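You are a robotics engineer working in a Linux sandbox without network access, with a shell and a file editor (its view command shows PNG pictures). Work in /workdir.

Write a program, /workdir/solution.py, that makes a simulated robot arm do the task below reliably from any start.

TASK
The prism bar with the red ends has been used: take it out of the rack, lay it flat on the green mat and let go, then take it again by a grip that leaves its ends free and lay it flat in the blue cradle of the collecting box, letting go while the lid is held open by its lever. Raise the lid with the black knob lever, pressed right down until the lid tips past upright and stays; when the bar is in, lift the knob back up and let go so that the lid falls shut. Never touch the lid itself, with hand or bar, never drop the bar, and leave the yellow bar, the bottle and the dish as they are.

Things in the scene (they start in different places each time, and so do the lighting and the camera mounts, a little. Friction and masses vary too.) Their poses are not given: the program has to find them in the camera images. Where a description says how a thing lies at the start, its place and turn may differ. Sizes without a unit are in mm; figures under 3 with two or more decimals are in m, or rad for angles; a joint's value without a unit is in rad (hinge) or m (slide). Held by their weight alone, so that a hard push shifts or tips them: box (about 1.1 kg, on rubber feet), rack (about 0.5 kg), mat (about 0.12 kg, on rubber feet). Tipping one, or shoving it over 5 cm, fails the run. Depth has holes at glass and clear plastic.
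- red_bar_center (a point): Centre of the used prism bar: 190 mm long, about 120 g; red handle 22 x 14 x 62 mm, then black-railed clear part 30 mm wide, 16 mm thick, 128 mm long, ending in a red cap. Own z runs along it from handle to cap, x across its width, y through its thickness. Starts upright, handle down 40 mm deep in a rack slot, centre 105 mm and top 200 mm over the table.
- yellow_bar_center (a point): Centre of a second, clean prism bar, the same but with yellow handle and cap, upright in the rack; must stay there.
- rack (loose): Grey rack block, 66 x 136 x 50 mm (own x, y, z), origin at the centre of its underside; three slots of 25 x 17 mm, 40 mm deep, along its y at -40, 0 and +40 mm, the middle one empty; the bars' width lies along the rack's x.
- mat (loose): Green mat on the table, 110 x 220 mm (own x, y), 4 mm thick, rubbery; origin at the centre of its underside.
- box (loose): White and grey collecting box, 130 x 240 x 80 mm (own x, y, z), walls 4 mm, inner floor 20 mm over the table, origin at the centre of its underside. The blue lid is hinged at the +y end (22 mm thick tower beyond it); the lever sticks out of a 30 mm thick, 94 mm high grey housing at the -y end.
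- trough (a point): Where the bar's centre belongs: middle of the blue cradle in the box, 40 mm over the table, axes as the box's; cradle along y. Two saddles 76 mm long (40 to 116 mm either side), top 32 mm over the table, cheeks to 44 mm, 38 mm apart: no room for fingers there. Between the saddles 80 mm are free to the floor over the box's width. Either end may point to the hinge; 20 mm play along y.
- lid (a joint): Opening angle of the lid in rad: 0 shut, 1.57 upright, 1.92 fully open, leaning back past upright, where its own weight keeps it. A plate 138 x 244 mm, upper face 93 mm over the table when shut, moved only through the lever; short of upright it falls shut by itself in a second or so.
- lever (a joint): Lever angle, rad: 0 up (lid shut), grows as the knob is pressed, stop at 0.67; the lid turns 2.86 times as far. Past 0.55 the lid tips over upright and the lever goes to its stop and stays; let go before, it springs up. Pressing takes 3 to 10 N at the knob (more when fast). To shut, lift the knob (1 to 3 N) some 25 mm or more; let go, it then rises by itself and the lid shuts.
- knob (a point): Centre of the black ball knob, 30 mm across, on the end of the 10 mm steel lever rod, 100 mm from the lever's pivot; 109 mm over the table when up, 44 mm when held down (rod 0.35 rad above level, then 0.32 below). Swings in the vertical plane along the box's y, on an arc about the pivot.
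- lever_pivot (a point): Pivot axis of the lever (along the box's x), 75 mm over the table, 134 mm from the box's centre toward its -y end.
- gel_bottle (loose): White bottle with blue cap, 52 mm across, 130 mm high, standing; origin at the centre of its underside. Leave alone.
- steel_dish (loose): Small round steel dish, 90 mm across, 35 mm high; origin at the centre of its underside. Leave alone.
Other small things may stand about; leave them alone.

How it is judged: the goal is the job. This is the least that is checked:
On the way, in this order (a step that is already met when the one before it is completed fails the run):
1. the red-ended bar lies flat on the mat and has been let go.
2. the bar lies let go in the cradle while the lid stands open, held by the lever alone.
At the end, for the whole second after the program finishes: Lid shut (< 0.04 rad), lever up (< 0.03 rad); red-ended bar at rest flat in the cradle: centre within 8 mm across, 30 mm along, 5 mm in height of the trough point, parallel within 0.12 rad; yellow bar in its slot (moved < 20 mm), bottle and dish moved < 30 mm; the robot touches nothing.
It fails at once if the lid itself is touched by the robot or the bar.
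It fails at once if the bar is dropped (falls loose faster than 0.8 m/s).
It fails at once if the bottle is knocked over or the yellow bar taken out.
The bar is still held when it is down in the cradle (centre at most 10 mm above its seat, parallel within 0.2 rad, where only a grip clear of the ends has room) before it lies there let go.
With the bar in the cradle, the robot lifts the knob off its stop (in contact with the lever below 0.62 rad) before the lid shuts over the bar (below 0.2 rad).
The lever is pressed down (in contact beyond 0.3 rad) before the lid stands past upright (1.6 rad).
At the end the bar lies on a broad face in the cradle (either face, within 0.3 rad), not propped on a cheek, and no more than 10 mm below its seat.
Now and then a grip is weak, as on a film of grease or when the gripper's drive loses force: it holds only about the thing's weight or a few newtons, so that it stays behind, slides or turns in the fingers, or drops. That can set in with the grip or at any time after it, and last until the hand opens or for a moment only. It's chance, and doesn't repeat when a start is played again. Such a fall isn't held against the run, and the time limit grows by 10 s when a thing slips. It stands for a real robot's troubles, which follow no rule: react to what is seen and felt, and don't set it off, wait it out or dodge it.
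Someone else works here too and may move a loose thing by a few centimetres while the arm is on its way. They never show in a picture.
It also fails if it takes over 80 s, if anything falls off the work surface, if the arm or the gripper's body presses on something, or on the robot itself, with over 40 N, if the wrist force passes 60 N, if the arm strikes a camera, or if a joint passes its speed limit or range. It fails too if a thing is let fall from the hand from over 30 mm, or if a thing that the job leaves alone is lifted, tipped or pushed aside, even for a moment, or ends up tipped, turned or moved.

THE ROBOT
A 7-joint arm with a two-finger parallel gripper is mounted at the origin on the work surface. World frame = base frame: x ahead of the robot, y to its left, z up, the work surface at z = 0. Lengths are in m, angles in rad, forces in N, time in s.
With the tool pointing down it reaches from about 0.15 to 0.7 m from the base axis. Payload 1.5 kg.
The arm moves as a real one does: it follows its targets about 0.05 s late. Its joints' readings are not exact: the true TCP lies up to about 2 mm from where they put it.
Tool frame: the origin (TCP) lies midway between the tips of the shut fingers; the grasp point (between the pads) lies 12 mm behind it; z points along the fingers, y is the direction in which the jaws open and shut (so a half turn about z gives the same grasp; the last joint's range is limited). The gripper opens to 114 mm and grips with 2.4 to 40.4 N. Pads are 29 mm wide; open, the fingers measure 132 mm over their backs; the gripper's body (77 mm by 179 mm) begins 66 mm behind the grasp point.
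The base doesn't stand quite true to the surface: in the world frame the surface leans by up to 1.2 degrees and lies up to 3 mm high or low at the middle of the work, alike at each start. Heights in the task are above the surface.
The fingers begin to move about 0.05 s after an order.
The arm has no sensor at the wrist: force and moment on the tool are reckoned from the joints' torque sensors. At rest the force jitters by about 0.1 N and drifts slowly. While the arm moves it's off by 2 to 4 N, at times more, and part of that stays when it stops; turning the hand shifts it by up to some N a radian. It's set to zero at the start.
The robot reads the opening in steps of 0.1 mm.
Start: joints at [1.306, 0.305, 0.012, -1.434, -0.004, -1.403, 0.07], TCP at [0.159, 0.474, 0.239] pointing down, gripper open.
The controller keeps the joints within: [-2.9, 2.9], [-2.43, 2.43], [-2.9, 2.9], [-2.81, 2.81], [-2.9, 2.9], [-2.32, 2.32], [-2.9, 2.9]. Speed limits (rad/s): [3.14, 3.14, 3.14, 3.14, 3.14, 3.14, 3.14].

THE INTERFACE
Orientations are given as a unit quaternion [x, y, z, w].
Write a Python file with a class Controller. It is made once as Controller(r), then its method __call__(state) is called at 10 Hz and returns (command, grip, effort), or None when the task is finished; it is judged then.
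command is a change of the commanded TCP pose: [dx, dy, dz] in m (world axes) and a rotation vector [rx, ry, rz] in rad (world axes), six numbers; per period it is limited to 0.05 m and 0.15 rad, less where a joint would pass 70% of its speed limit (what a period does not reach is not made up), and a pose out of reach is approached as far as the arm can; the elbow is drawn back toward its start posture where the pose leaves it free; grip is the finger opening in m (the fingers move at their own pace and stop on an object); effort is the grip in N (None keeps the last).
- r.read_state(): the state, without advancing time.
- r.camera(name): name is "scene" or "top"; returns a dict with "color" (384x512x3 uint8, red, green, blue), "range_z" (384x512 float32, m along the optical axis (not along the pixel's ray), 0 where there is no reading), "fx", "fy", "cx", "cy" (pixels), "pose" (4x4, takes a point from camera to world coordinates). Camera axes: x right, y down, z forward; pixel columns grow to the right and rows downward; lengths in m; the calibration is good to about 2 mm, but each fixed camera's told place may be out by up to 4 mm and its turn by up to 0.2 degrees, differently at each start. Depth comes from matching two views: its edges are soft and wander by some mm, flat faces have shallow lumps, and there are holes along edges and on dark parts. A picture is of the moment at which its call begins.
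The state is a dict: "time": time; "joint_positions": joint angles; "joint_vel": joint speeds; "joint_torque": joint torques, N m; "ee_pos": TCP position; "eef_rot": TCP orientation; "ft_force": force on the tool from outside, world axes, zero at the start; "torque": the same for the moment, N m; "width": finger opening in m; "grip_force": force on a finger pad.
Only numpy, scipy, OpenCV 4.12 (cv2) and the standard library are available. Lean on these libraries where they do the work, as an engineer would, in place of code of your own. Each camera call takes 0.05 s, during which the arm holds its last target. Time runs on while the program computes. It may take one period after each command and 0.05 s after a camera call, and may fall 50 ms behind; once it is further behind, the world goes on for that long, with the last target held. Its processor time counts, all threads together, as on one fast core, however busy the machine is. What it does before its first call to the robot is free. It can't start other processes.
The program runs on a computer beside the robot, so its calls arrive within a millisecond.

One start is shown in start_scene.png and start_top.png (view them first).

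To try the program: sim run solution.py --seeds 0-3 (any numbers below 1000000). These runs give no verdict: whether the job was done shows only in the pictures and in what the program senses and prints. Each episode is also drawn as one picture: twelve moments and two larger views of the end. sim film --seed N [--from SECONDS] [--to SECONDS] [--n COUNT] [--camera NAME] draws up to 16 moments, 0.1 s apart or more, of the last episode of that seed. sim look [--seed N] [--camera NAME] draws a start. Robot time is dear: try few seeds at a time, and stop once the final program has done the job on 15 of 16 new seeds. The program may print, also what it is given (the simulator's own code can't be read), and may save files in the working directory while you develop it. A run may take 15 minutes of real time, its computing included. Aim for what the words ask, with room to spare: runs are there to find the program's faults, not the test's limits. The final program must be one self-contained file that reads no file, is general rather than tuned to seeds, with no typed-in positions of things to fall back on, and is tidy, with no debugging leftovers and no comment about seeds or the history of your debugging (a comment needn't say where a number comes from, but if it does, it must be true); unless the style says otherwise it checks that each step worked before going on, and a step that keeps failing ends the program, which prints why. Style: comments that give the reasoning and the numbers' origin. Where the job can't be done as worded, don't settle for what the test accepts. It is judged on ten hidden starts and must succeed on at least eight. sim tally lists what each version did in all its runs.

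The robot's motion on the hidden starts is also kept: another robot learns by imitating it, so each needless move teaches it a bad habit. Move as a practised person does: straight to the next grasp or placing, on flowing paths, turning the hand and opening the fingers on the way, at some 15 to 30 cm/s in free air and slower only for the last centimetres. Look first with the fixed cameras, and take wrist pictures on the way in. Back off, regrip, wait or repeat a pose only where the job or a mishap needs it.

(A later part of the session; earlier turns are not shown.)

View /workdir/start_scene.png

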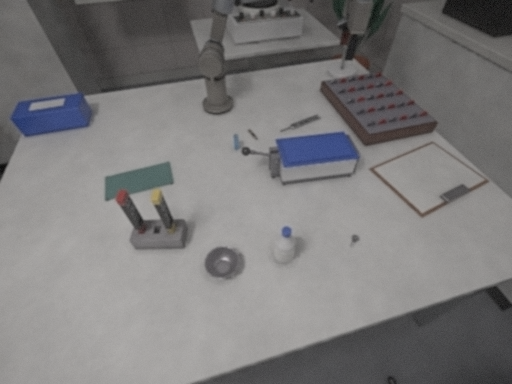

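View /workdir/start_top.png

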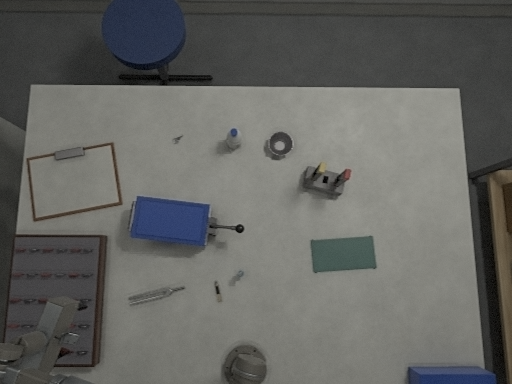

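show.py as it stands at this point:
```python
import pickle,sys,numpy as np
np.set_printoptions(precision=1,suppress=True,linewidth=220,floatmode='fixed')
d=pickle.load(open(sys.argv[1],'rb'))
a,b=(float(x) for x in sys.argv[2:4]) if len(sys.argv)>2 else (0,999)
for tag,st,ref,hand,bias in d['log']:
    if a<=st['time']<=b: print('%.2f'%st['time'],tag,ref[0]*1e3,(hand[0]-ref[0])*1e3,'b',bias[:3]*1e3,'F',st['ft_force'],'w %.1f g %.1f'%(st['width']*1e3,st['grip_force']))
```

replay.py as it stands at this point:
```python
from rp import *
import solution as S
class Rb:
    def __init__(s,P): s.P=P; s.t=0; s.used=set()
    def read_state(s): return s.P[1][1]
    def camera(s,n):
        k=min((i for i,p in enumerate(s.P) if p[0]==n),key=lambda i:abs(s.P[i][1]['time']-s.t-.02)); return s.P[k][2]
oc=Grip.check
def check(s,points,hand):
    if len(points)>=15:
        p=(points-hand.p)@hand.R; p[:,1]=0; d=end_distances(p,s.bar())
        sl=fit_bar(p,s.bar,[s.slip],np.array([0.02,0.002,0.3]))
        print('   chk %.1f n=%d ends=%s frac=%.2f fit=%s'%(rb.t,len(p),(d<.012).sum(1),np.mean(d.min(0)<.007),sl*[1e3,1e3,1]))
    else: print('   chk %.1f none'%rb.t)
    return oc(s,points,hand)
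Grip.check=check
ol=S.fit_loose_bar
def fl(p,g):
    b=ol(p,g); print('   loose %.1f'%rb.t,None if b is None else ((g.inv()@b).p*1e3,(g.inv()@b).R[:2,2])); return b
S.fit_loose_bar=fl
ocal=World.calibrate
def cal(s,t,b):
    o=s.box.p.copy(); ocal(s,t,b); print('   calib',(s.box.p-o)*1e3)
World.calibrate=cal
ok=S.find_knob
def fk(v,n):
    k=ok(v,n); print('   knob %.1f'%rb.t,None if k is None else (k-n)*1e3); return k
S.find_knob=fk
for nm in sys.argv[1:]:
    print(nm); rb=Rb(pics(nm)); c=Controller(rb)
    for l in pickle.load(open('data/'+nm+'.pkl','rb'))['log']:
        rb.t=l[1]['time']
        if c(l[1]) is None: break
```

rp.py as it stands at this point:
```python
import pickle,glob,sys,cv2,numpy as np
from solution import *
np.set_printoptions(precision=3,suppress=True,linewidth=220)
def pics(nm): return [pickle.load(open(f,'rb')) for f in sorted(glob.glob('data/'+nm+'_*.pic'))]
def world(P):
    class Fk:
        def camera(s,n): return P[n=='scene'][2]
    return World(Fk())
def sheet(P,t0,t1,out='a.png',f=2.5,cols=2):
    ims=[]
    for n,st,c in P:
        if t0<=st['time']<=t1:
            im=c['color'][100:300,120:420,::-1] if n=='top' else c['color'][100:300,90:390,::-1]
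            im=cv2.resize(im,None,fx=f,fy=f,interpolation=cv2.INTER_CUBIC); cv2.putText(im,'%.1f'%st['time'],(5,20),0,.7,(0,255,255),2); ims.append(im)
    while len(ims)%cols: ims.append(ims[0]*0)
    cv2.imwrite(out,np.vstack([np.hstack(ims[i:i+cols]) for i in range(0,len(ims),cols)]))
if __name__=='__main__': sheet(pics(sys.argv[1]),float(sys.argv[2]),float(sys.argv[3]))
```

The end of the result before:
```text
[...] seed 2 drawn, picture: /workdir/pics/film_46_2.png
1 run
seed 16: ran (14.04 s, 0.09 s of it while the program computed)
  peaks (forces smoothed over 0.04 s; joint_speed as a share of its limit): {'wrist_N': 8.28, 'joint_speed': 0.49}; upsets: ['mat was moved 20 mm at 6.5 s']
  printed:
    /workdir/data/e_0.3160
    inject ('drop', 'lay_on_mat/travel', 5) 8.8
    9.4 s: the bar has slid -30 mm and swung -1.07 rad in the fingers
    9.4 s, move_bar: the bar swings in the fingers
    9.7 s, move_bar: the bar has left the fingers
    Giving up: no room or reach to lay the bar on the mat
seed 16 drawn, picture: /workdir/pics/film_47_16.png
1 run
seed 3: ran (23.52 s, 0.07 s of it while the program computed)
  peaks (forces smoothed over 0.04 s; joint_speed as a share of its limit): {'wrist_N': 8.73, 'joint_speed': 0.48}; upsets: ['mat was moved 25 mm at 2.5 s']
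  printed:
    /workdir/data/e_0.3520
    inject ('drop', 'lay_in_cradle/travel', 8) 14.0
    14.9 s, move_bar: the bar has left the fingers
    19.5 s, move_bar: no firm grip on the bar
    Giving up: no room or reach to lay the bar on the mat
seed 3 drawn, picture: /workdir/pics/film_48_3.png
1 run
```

```bash
cd /workdir; sim film --seed 2 --from 7 --to 15 --n 16; sim film --seed 16 --from 8.6 --to 14 --n 16; sim film --seed 3 --from 13.8 --to 23.5 --n 16;  sim film --seed 15 --from 8 --to 17 --n 16; python3 show.py data/e_0.3230.pkl 7 11 | cut -c1-170
```

```text
picture: /workdir/pics/part_0_2.png
picture: /workdir/pics/part_1_16.png
picture: /workdir/pics/part_2_3.png
picture: /workdir/pics/part_3_15.png
7.03 take_bar/close/wait 0ms [ 665.8 -219.1  105.6] [-0.3 -0.3 -1.0] b [-0.7  2.6 -2.6] F [-0.5  0.1  0.4] w 38.7 g 0.0
7.13 take_bar/close/wait 1ms [ 665.8 -219.1  105.6] [-0.1  0.6 -1.6] b [-0.7  2.6 -2.6] F [ 0.4 -0.1  0.4] w 29.6 g 40.0
7.23 take_bar/close/wait 0ms [ 665.8 -219.1  105.6] [-0.0  1.0 -1.6] b [-0.7  2.6 -2.6] F [-1.3 -0.5  0.8] w 29.6 g 40.0
7.33 take_bar/lift_from_rack/shift/follow 0ms [ 665.8 -219.1  109.6] [-0.5  1.8 -5.5] b [-0.7  2.6 -2.6] F [-0.2  0.6 -2.5] w 29.6 g 40.0
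7.43 take_bar/lift_from_rack/shift/follow 0ms [ 665.8 -219.1  117.7] [-1.6  2.4 -8.6] b [-0.7  2.6 -2.6] F [ 0.5 -0.0 -0.6] w 31.5 g 40.0
7.53 take_bar/lift_from_rack/shift/follow 0ms [ 665.8 -219.1  128.9] [-0.5  1.8 -7.3] b [-0.7  2.6 -2.6] F [ 0.9 -1.5 -1.2] w 32.8 g 40.0
7.63 take_bar/lift_from_rack/shift/follow 0ms [ 665.8 -219.1  140.0] [ 0.1  1.4 -5.4] b [-0.7  2.6 -2.6] F [-0.3  0.3 -1.8] w 32.9 g 40.0
7.73 take_bar/lift_from_rack/shift/follow 0ms [ 665.8 -219.1  151.2] [ 0.3  1.3 -4.9] b [-0.7  2.6 -2.6] F [0.4 0.9 0.1] w 33.0 g 40.0
7.83 take_bar/lift_from_rack/shift/follow 70ms [ 665.8 -219.1  161.6] [ 0.3  1.1 -4.4] b [-0.7  2.6 -2.6] F [ 1.6 -0.6  0.2] w 33.0 g 40.0
8.03 lay_on_mat/travel/follow 0ms [ 664.1 -218.2  167.7] [ 2.0  1.6 -4.0] b [-1.1  2.1 -2.2] F [ 1.1  1.1 -2.9] w 33.0 g 40.0
8.13 lay_on_mat/travel/follow 0ms [ 659.0 -215.3  171.0] [ 3.8  0.8 -1.3] b [-1.1  2.0 -2.2] F [-0.1  0.4 -1.2] w 33.0 g 40.0
8.23 lay_on_mat/travel/follow 0ms [ 650.7 -210.6  171.1] [ 5.4 -0.8  1.5] b [-1.2  2.0 -2.3] F [-0.7  0.3  0.4] w 33.0 g 40.0
8.33 lay_on_mat/travel/follow 0ms [ 640.0 -204.5  168.3] [ 8.5 -2.6  4.6] b [-1.5  2.0 -2.4] F [ 4.4 -1.0  1.8] w 33.0 g 40.0
8.43 lay_on_mat/travel/follow 0ms [ 628.7 -198.1  163.7] [ 8.3 -3.8  7.3] b [-1.6  2.0 -2.7] F [ 3.6 -1.3  1.3] w 33.0 g 40.0
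8.53 lay_on_mat/travel/follow 24ms [ 617.5 -191.8  158.1] [ 8.1 -4.0  7.8] b [-1.8  2.1 -3.0] F [ 3.5 -0.1  2.3] w 33.0 g 40.0
8.68 lay_on_mat/shift/follow 1ms [ 617.5 -191.8  163.9] [-3.4 -6.7  1.3] b [-1.0  3.8 -3.9] F [ 0.3 -2.1  0.2] w 33.0 g 40.0
8.78 lay_on_mat/shift/follow 0ms [ 617.5 -191.8  171.8] [-1.2  2.6 -6.5] b [-0.9  3.7 -3.7] F [ 1.0  0.0 -1.2] w 33.0 g 40.0
8.88 lay_on_mat/shift/follow 0ms [ 617.5 -191.8  187.9] [ -1.0   4.1 -11.9] b [-0.9  3.5 -3.5] F [ 0.2 -0.4 -2.7] w 33.0 g 40.0
8.98 lay_on_mat/shift/follow 0ms [ 617.5 -191.8  211.1] [ -0.1   4.8 -14.5] b [-0.9  3.2 -3.2] F [ 0.5 -0.5  0.1] w 33.0 g 40.0
9.08 lay_on_mat/shift/follow 0ms [ 617.5 -191.8  236.0] [  0.5   4.5 -14.0] b [-0.9  3.0 -3.0] F [ 1.4 -1.1 -0.9] w 33.0 g 40.0
9.18 lay_on_mat/shift/follow 0ms [ 617.5 -191.8  254.5] [ 0.9  4.0 -9.4] b [-0.9  2.8 -2.9] F [ 0.3 -0.6 -0.4] w 33.0 g 40.0
9.28 lay_on_mat/shift/follow 22ms [ 617.5 -191.8  266.8] [ 0.8  3.9 -6.2] b [-1.1  1.8 -2.6] F [ 1.0 -1.5  0.1] w 33.0 g 40.0
9.38 lay_on_mat/travel/follow 0ms [ 615.8 -192.8  271.8] [ 1.8  4.6 -3.1] b [-1.4  0.8 -2.3] F [-0.9  0.9 -1.0] w 33.0 g 40.0
9.48 lay_on_mat/travel/follow 0ms [ 610.6 -195.8  274.6] [ 3.2  5.3 -3.0] b [-1.5  0.6 -2.2] F [-0.1  0.9 -0.5] w 33.0 g 40.0
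9.58 lay_on_mat/travel/follow 0ms [ 602.6 -200.6  274.9] [ 5.1  4.3 -0.3] b [-1.6  0.5 -2.2] F [ 2.1  2.2 -1.1] w 33.0 g 40.0
9.68 lay_on_mat/travel/follow 0ms [ 592.0 -206.9  273.0] [6.9 4.2 2.6] b [-1.7  0.4 -2.3] F [ 2.1  0.2 -0.9] w 33.0 g 40.0
9.78 lay_on_mat/travel/follow 0ms [ 580.6 -213.6  269.5] [6.5 2.4 4.1] b [-1.8  0.4 -2.4] F [1.0 0.7 0.4] w 33.0 g 40.0
9.88 lay_on_mat/travel/follow 32ms [ 569.3 -220.3  265.1] [5.8 1.2 4.6] b [-1.8  0.5 -2.6] F [ 0.4 -0.9 -0.6] w 33.0 g 40.0
10.03 lay_on_mat/travel/follow 0ms [ 558.1 -227.0  259.9] [5.3 0.4 5.3] b [-1.9  0.6 -2.7] F [1.9 3.9 0.9] w 33.0 g 40.0
10.13 lay_on_mat/travel/follow 0ms [ 546.9 -233.6  254.0] [6.0 2.7 7.9] b [-2.0  0.6 -3.0] F [ 0.9 -1.2  0.6] w 33.0 g 40.0
10.23 lay_on_mat/travel/follow 0ms [ 535.8 -240.2  247.4] [ 3.7 -2.4  8.8] b [-1.9  0.8 -3.3] F [ 0.4 -1.2 -0.2] w 33.0 g 40.0
10.33 lay_on_mat/travel/follow 0ms [ 524.9 -246.7  239.9] [ 2.7 -3.8  8.3] b [-1.8  1.1 -3.6] F [ 0.7 -0.1 -0.1] w 33.0 g 40.0
10.43 lay_on_mat/travel/follow 0ms [ 514.3 -252.9  231.4] [ 2.9 -2.5  7.8] b [-1.8  1.4 -3.8] F [ 0.6 -1.6 -0.3] w 33.0 g 40.0
10.53 lay_on_mat/travel/follow 0ms [ 506.3 -257.7  223.1] [ 1.2 -4.4  6.4] b [-1.7  1.7 -4.0] F [ 1.0 -1.8  0.0] w 33.0 g 40.0
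10.63 lay_on_mat/travel/follow 0ms [ 501.2 -260.7  215.5] [-2.9 -8.9  4.7] b [-1.4  2.2 -4.0] F [ 1.0 -1.2 -1.1] w 33.0 g 40.0
10.73 lay_on_mat/travel/follow 68ms [ 499.5 -261.7  208.7] [-3.3 -7.3  3.9] b [-0.4  4.2 -4.3] F [-0.3 -2.1 -1.6] w 33.0 g 40.0
10.93 lay_on_mat/unfold/follow 0ms [ 499.6 -259.3  197.0] [-0.3 -2.1  6.4] b [-0.4  4.2 -4.4] F [ 0.8 -1.6 -0.3] w 33.0 g 40.0
```

View /workdir/pics/part_0_2.png

View /workdir/pics/part_1_16.png

View /workdir/pics/part_2_3.png

View /workdir/pics/part_3_15.png

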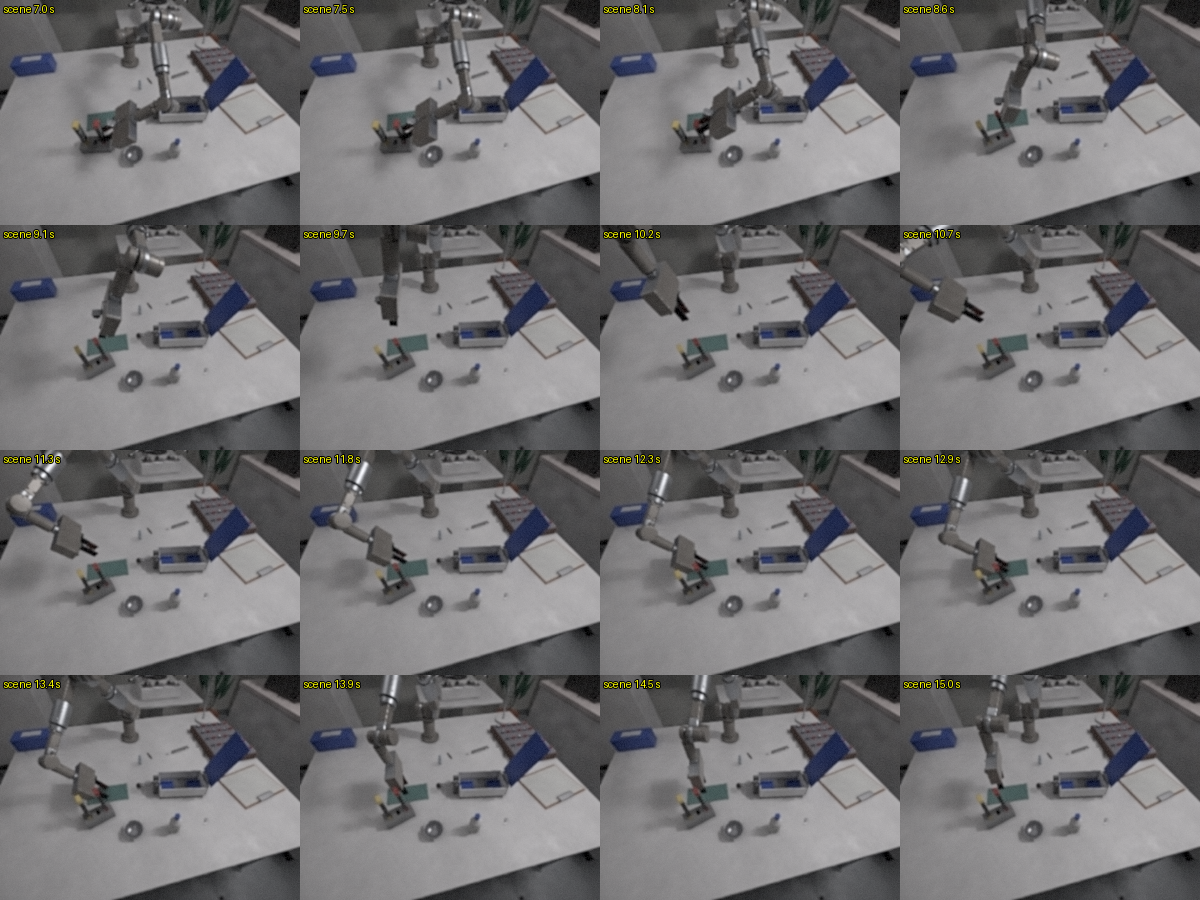

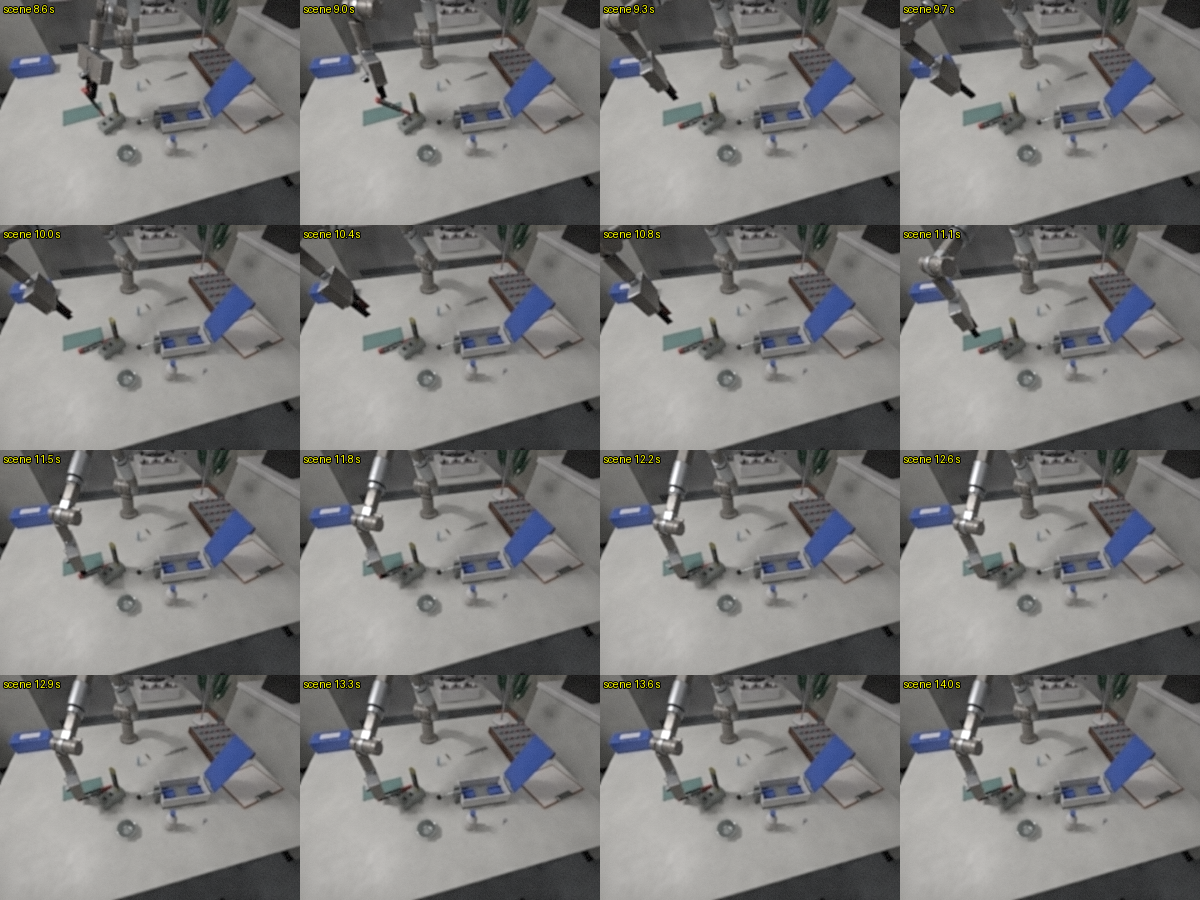

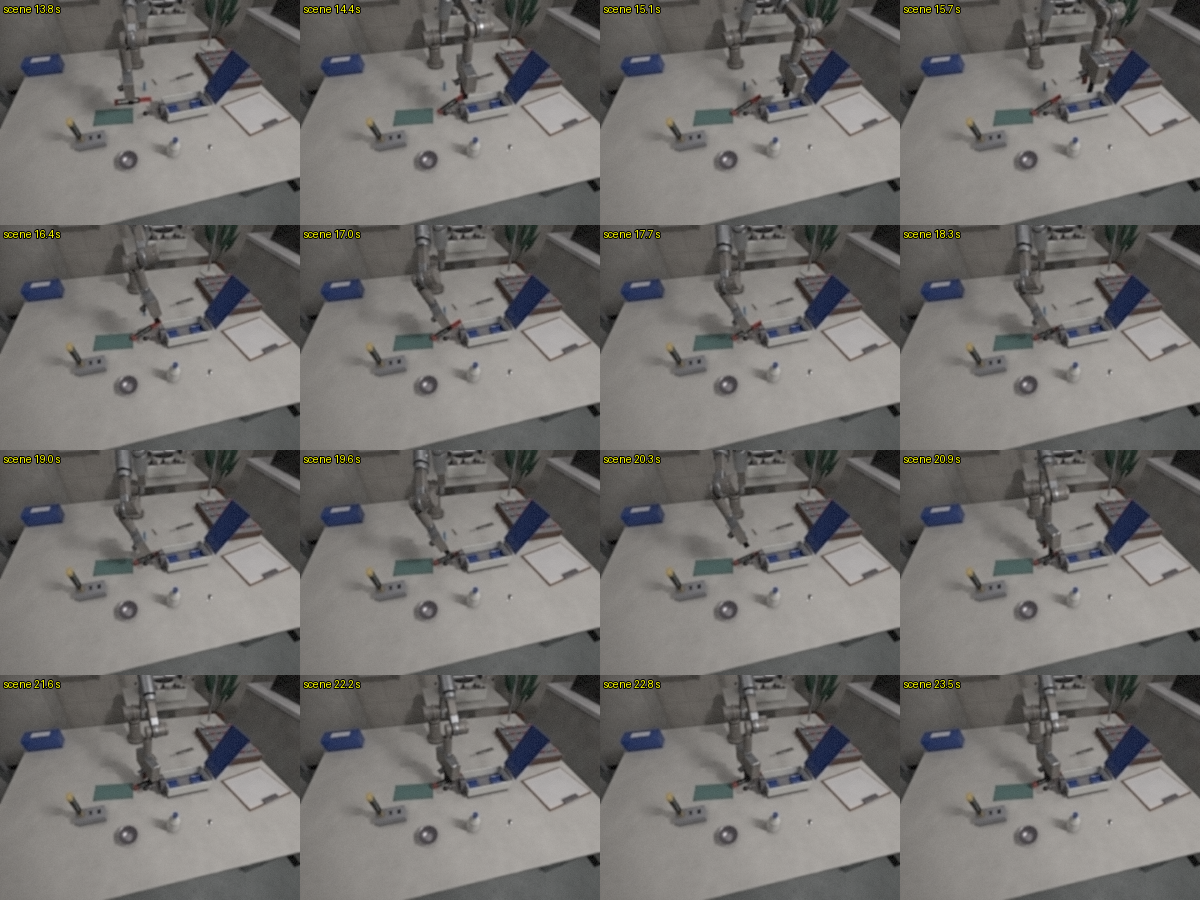

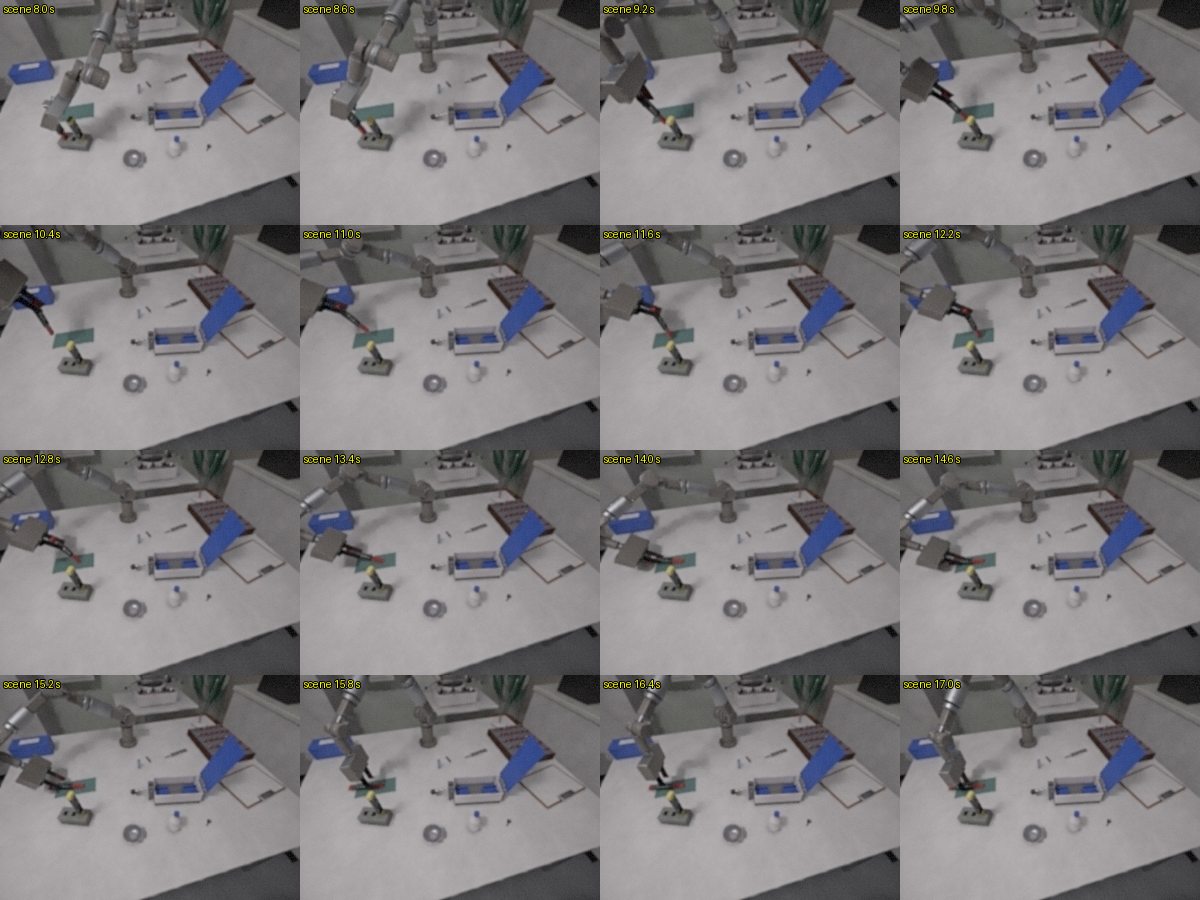

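```bash
cd /workdir; python3 show.py data/e_0.3160.pkl 11.3 14 | cut -c1-170;  python3 show.py data/e_0.3520.pkl 17.2 24 | cut -c1-170 | grep -v travel; python3 replay.py e_0.3160 e_0.3520 | grep -v knob; python3 rp.py e_0.3160 10 12.5; cp a.png b.png; python3 rp.py e_0.3520 15.2 21.5
```

View /workdir/b.png

View /workdir/a.png

```text
11.39 take_bar/travel/follow 0ms [ 511.8 -314.6   61.2] [ 1.9  4.4 13.2] b [-1.8  1.8 -4.5] F [3.0 0.0 0.2] w 56.0 g 0.0
11.49 take_bar/travel/follow 42ms [ 512.8 -314.7   48.9] [2.6 4.7 9.7] b [-2.6  0.7 -5.6] F [1.1 0.3 1.3] w 56.0 g 0.0
11.69 take_bar/follow 0ms [ 513.7 -316.1   39.5] [ 2.4 -0.1  7.1] b [-3.3  0.8 -6.5] F [ 0.3 -0.3  0.5] w 56.0 g 0.0
11.79 take_bar/follow 0ms [ 514.7 -317.5   30.2] [-0.4  0.6  3.5] b [-3.3  0.8 -6.4] F [ 1.9 -0.6 -0.8] w 56.0 g 0.0
11.89 take_bar/follow 1ms [ 514.8 -317.8   20.9] [-2.4 -0.4  1.4] b [-2.7  0.9 -5.9] F [0.5 1.3 1.2] w 56.0 g 0.0
11.99 take_bar/follow 0ms [ 514.8 -317.9   16.8] [-3.1 -0.3 -1.9] b [-1.9  1.0 -5.0] F [-0.9 -0.3  0.6] w 56.0 g 0.0
12.09 take_bar/close/wait 0ms [ 514.8 -317.9   16.8] [-1.9 -0.3 -3.2] b [-1.4  1.1 -4.2] F [-0.6  0.0  2.7] w 53.5 g 0.0
12.19 take_bar/close/wait 0ms [ 514.8 -317.9   16.8] [-1.5  0.0 -3.3] b [-1.0  1.1 -3.4] F [0.1 1.5 1.4] w 43.8 g 0.0
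12.29 take_bar/close/wait 0ms [ 514.8 -317.9   16.8] [-1.4  0.2 -3.4] b [-1.0  1.1 -3.4] F [-0.5  0.2  1.2] w 32.6 g 0.0
12.39 take_bar/close/wait 0ms [ 514.8 -317.9   16.8] [-1.1  0.2 -3.4] b [-1.0  1.1 -3.4] F [-0.3 -0.1  1.3] w 21.3 g 0.1
12.49 take_bar/close/wait 30ms [ 514.8 -317.9   16.8] [-1.2  0.2 -3.5] b [-1.0  1.1 -3.4] F [ 0.8 -0.3  1.7] w 15.8 g 39.9
12.64 take_bar/lift_lying_bar/shift/follow 0ms [ 514.8 -317.9   22.1] [-1.3  0.4 -6.5] b [-1.0  1.1 -3.4] F [ 0.2 -0.4 -1.6] w 15.8 g 39.9
12.74 take_bar/lift_lying_bar/shift/follow 49ms [ 514.8 -317.9   36.8] [ -3.0   1.4 -11.3] b [-1.0  1.1 -3.4] F [ 0.6 -0.5 -3.1] w 15.8 g 39.9
17.27 take_bar/follow 0ms [472.5   7.5  55.4] [-1.8  0.4 -0.5] b [-2.2  2.2 -3.9] F [-0.2 -1.8 -1.8] w 56.0 g 0.0
17.38 take_bar/close/wait 0ms [472.5   7.5  55.4] [-1.4  1.3 -1.8] b [-1.8  1.8 -3.5] F [-1.6  0.5 -0.0] w 53.5 g 0.0
17.48 take_bar/close/wait 0ms [472.5   7.5  55.4] [-1.2  1.4 -1.9] b [-1.5  1.5 -3.0] F [-0.6  0.1 -1.1] w 43.8 g 0.0
17.57 take_bar/close/wait 0ms [472.5   7.5  55.4] [-1.2  0.9 -2.0] b [-1.5  1.5 -3.0] F [ 0.1 -0.1 -1.8] w 32.6 g 0.0
17.68 take_bar/close/wait 0ms [472.5   7.5  55.4] [-1.5  0.9 -2.1] b [-1.5  1.5 -3.0] F [-0.2 -0.6 -1.3] w 21.3 g 0.0
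17.77 take_bar/close/wait 1ms [472.5   7.5  55.4] [-1.5  1.0 -2.1] b [-1.5  1.5 -3.0] F [ 0.0 -0.2 -1.8] w 10.1 g 0.0
17.88 take_bar/close/wait 0ms [472.5   7.5  55.4] [-1.5  0.8 -2.1] b [-1.5  1.5 -3.0] F [ 0.3  0.7 -1.7] w 1.5 g 0.0
17.98 take_bar/close/wait 0ms [472.5   7.5  55.4] [-1.3  0.6 -1.8] b [-1.5  1.5 -3.0] F [-0.0 -0.1 -0.9] w 0.4 g 0.0
18.07 take_bar/close/wait 1ms [472.5   7.5  55.4] [-1.1  0.3 -1.4] b [-1.5  1.5 -3.0] F [-0.1 -1.0 -1.5] w 0.4 g 0.0
18.18 take_bar/release/wait 0ms [472.5   7.5  55.4] [-0.9  0.2 -1.0] b [-1.5  1.5 -3.0] F [ 0.9 -2.0 -0.7] w 3.0 g 0.0
18.27 take_bar/release/wait 1ms [472.5   7.5  55.4] [-0.8  0.1 -0.8] b [-1.5  1.5 -3.0] F [ 1.3 -2.0 -0.3] w 12.8 g 0.0
18.38 take_bar/close/wait 0ms [472.5   7.5  55.4] [-0.8  0.1 -0.7] b [-1.5  1.5 -3.0] F [ 1.8 -2.1 -0.3] w 18.9 g 0.0
18.48 take_bar/close/wait 0ms [472.5   7.5  55.4] [-0.7  0.1 -0.6] b [-1.5  1.5 -3.0] F [ 1.7 -2.4 -1.4] w 10.6 g 0.0
18.57 take_bar/close/wait 1ms [472.5   7.5  55.4] [-0.7  0.0 -0.6] b [-1.5  1.5 -3.0] F [ 1.5 -2.2 -1.4] w 1.8 g 0.0
18.68 take_bar/close/wait 0ms [472.5   7.5  55.4] [-0.6  0.0 -0.6] b [-1.5  1.5 -3.0] F [ 1.3 -1.6 -1.5] w 0.4 g 0.0
18.77 take_bar/close/wait 0ms [472.5   7.5  55.4] [-0.6  0.0 -0.5] b [-1.5  1.5 -3.0] F [ 1.2 -1.4 -1.6] w 0.4 g 0.0
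18.88 take_bar/release/wait 1ms [472.5   7.5  55.4] [-0.6  0.0 -0.5] b [-1.5  1.5 -3.0] F [ 1.1 -1.0 -1.5] w 3.0 g 0.0
18.98 take_bar/release/wait 0ms [472.5   7.5  55.4] [-0.4  0.0 -0.4] b [-1.5  1.5 -3.0] F [ 1.1 -1.5 -1.5] w 12.8 g 0.0
19.07 take_bar/shift/follow 0ms [472.7   6.3  58.2] [-0.3  0.6 -2.0] b [-1.5  1.4 -2.8] F [ 1.1 -0.5 -1.6] w 23.9 g 0.0
19.18 take_bar/shift/follow 0ms [473.3   3.4  65.4] [-0.7  2.0 -3.9] b [-1.3  1.2 -2.5] F [-0.2 -1.3 -2.5] w 35.1 g 0.0
19.27 take_bar/shift/follow 0ms [473.9   0.2  73.1] [-0.0  2.4 -3.4] b [-1.4  1.0 -2.4] F [ 0.1 -1.3 -1.1] w 46.4 g 0.0
19.38 take_bar/shift/follow 0ms [474.4  -2.8  80.3] [ 0.1  1.6 -2.8] b [-1.5  0.9 -2.4] F [-0.5 -1.4 -2.0] w 54.6 g 0.0
19.48 take_bar/shift/follow 0ms [474.6  -3.9  83.1] [ 0.4 -0.3 -0.5] b [-1.6  1.1 -2.6] F [ 0.3 -1.1 -2.7] w 55.8 g 0.0
19.57 back_off/shift/follow 1ms [474.6  -3.9  87.4] [-0.4 -1.1 -1.9] b [-1.5  1.3 -2.5] F [ 0.5 -1.5 -2.4] w 56.0 g 0.0
19.68 back_off/shift/follow 0ms [474.6  -3.9  99.2] [-1.2 -0.4 -6.1] b [-1.4  1.3 -2.5] F [-0.1 -0.1 -1.2] w 56.0 g 0.0
19.77 back_off/shift/follow 0ms [474.6  -3.9 117.0] [-0.7 -0.1 -8.5] b [-1.4  1.4 -2.4] F [-0.1 -2.0 -1.8] w 56.0 g 0.0
19.88 back_off/shift/follow 0ms [474.6  -3.9 128.8] [ 0.5 -0.0 -4.6] b [-1.5  1.4 -2.4] F [ 2.0 -0.5 -1.1] w 56.0 g 0.0
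19.98 back_off/shift/follow 74ms [474.6  -3.9 133.1] [ 0.5 -0.1 -0.8] b [-1.6  1.4 -2.7] F [ 0.7  0.3 -0.6] w 56.0 g 0.0
21.18 take_bar/follow 0ms [466.6   2.3  36.8] [3.0 0.9 6.3] b [-2.5  0.5 -5.2] F [-0.3 -0.4 -0.4] w 56.0 g 0.0
21.27 take_bar/follow 0ms [466.0   3.3  27.9] [ 0.6 -0.9  3.7] b [-2.6  0.6 -5.2] F [ 0.5 -1.2 -1.1] w 56.0 g 0.0
21.38 take_bar/follow 0ms [466.1   3.2  18.7] [-1.9 -0.9  2.2] b [-2.2  0.9 -4.8] F [ 0.5 -1.7 -1.5] w 56.0 g 0.0
21.48 take_bar/follow 0ms [466.1   3.1  14.7] [-1.2 -0.7 -0.8] b [-1.9  1.1 -4.2] F [-1.1 -0.5 -1.2] w 56.0 g 0.0
21.57 take_bar/close/wait 0ms [466.1   3.1  14.7] [-1.0 -0.5 -2.2] b [-1.6  1.2 -3.7] F [-0.5 -0.8 -1.0] w 53.5 g 0.0
21.68 take_bar/close/wait 0ms [466.1   3.1  14.7] [-1.3 -0.5 -2.2] b [-1.3  1.3 -3.1] F [-0.4 -0.7 -1.1] w 43.8 g 0.0
21.77 take_bar/close/wait 0ms [466.1   3.1  14.7] [-1.7 -0.4 -2.2] b [-1.3  1.3 -3.1] F [ 0.4 -0.4 -0.3] w 32.6 g 0.0
21.88 take_bar/close/wait 0ms [466.1   3.1  14.7] [-0.9 -0.2 -2.2] b [-1.3  1.3 -3.1] F [ 0.4 -0.3 -1.9] w 21.3 g 0.1
21.98 take_bar/close/wait 43ms [466.1   3.1  14.7] [-1.2 -0.1 -2.0] b [-1.3  1.3 -3.1] F [-0.1 -0.3 -2.6] w 15.8 g 39.9
22.12 take_bar/lift_lying_bar/shift/follow 0ms [466.1   3.1  20.0] [-2.3 -0.1 -5.5] b [-1.3  1.3 -3.1] F [-0.8 -1.5 -3.6] w 15.8 g 39.9
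22.23 take_bar/lift_lying_bar/shift/follow 54ms [466.1   3.1  34.7] [ -2.5  -0.3 -10.1] b [-1.3  1.3 -3.1] F [ 0.1 -0.7 -3.6] w 15.8 g 39.9
e_0.3160
   chk 8.1 n=224 ends=[ 55 141] frac=0.83 fit=[ 3.97   0.275 -0.004]
   chk 8.8 n=113 ends=[21 89] frac=0.91 fit=[ 0.261  0.162 -0.001]
   chk 9.4 n=95 ends=[0 0] frac=0.00 fit=[-29.45    0.188  -1.073]
9.4 s: the bar has slid -30 mm and swung -1.07 rad in the fingers
9.4 s, move_bar: the bar swings in the fingers
9.7 s, move_bar: the bar has left the fingers
   loose 10.2 (array([-2.24 ,  1.285,  0.486]), array([-0.005, -0.009]))
   loose 10.2 (array([-4.65 ,  2.59 ,  0.508]), array([-0.053,  0.01 ]))
   loose 10.2 None
   loose 10.2 None
   loose 11.5 (array([ 0.408, -0.384,  2.647]), array([0.013, 0.004]))
Giving up: no room or reach to lay the bar on the mat
e_0.3520
   chk 7.8 n=298 ends=[ 80 192] frac=0.85 fit=[2.083 0.974 0.002]
   chk 8.5 n=292 ends=[139 138] frac=0.88 fit=[-0.944  2.285 -0.003]
   chk 9.2 n=201 ends=[175  18] frac=0.89 fit=[ 2.971  2.195 -0.002]
   chk 9.8 n=298 ends=[264   0] frac=0.85 fit=[3.483 1.04  0.   ]
   loose 11.9 (array([-1.366,  0.641,  2.681]), array([0.014, 0.017]))
   calib [-1.791  0.181  0.   ]
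   chk 13.7 n=231 ends=[161  52] frac=0.89 fit=[-2.13   0.686 -0.006]
   chk 14.3 n=93 ends=[0 0] frac=0.00 fit=[66.992 -2.046  0.783]
14.9 s, move_bar: the bar has left the fingers
   loose 15.4 (array([-4.609,  2.563,  0.869]), array([ 0.012, -0.065]))
   loose 15.4 (array([-7.59 ,  5.418, -0.321]), array([-0.03 , -0.015]))
   loose 15.4 (array([-5.955,  1.686,  0.919]), array([ 0.03 , -0.054]))
   loose 15.4 (array([-8.263,  4.384, -0.177]), array([-0.015, -0.004]))
   loose 15.4 None
   loose 15.4 None
   loose 16.8 (array([-0.892, -0.985,  1.824]), array([-0.011, -0.007]))
19.5 s, move_bar: no firm grip on the bar
   loose 20.0 (array([-4.73 ,  2.949,  0.033]), array([-0.047, -0.002]))
   loose 20.0 None
   loose 20.0 None
   loose 21.0 (array([-0.37 ,  0.986, -2.704]), array([-0.022, -0.008]))
Giving up: no room or reach to lay the bar on the mat
```

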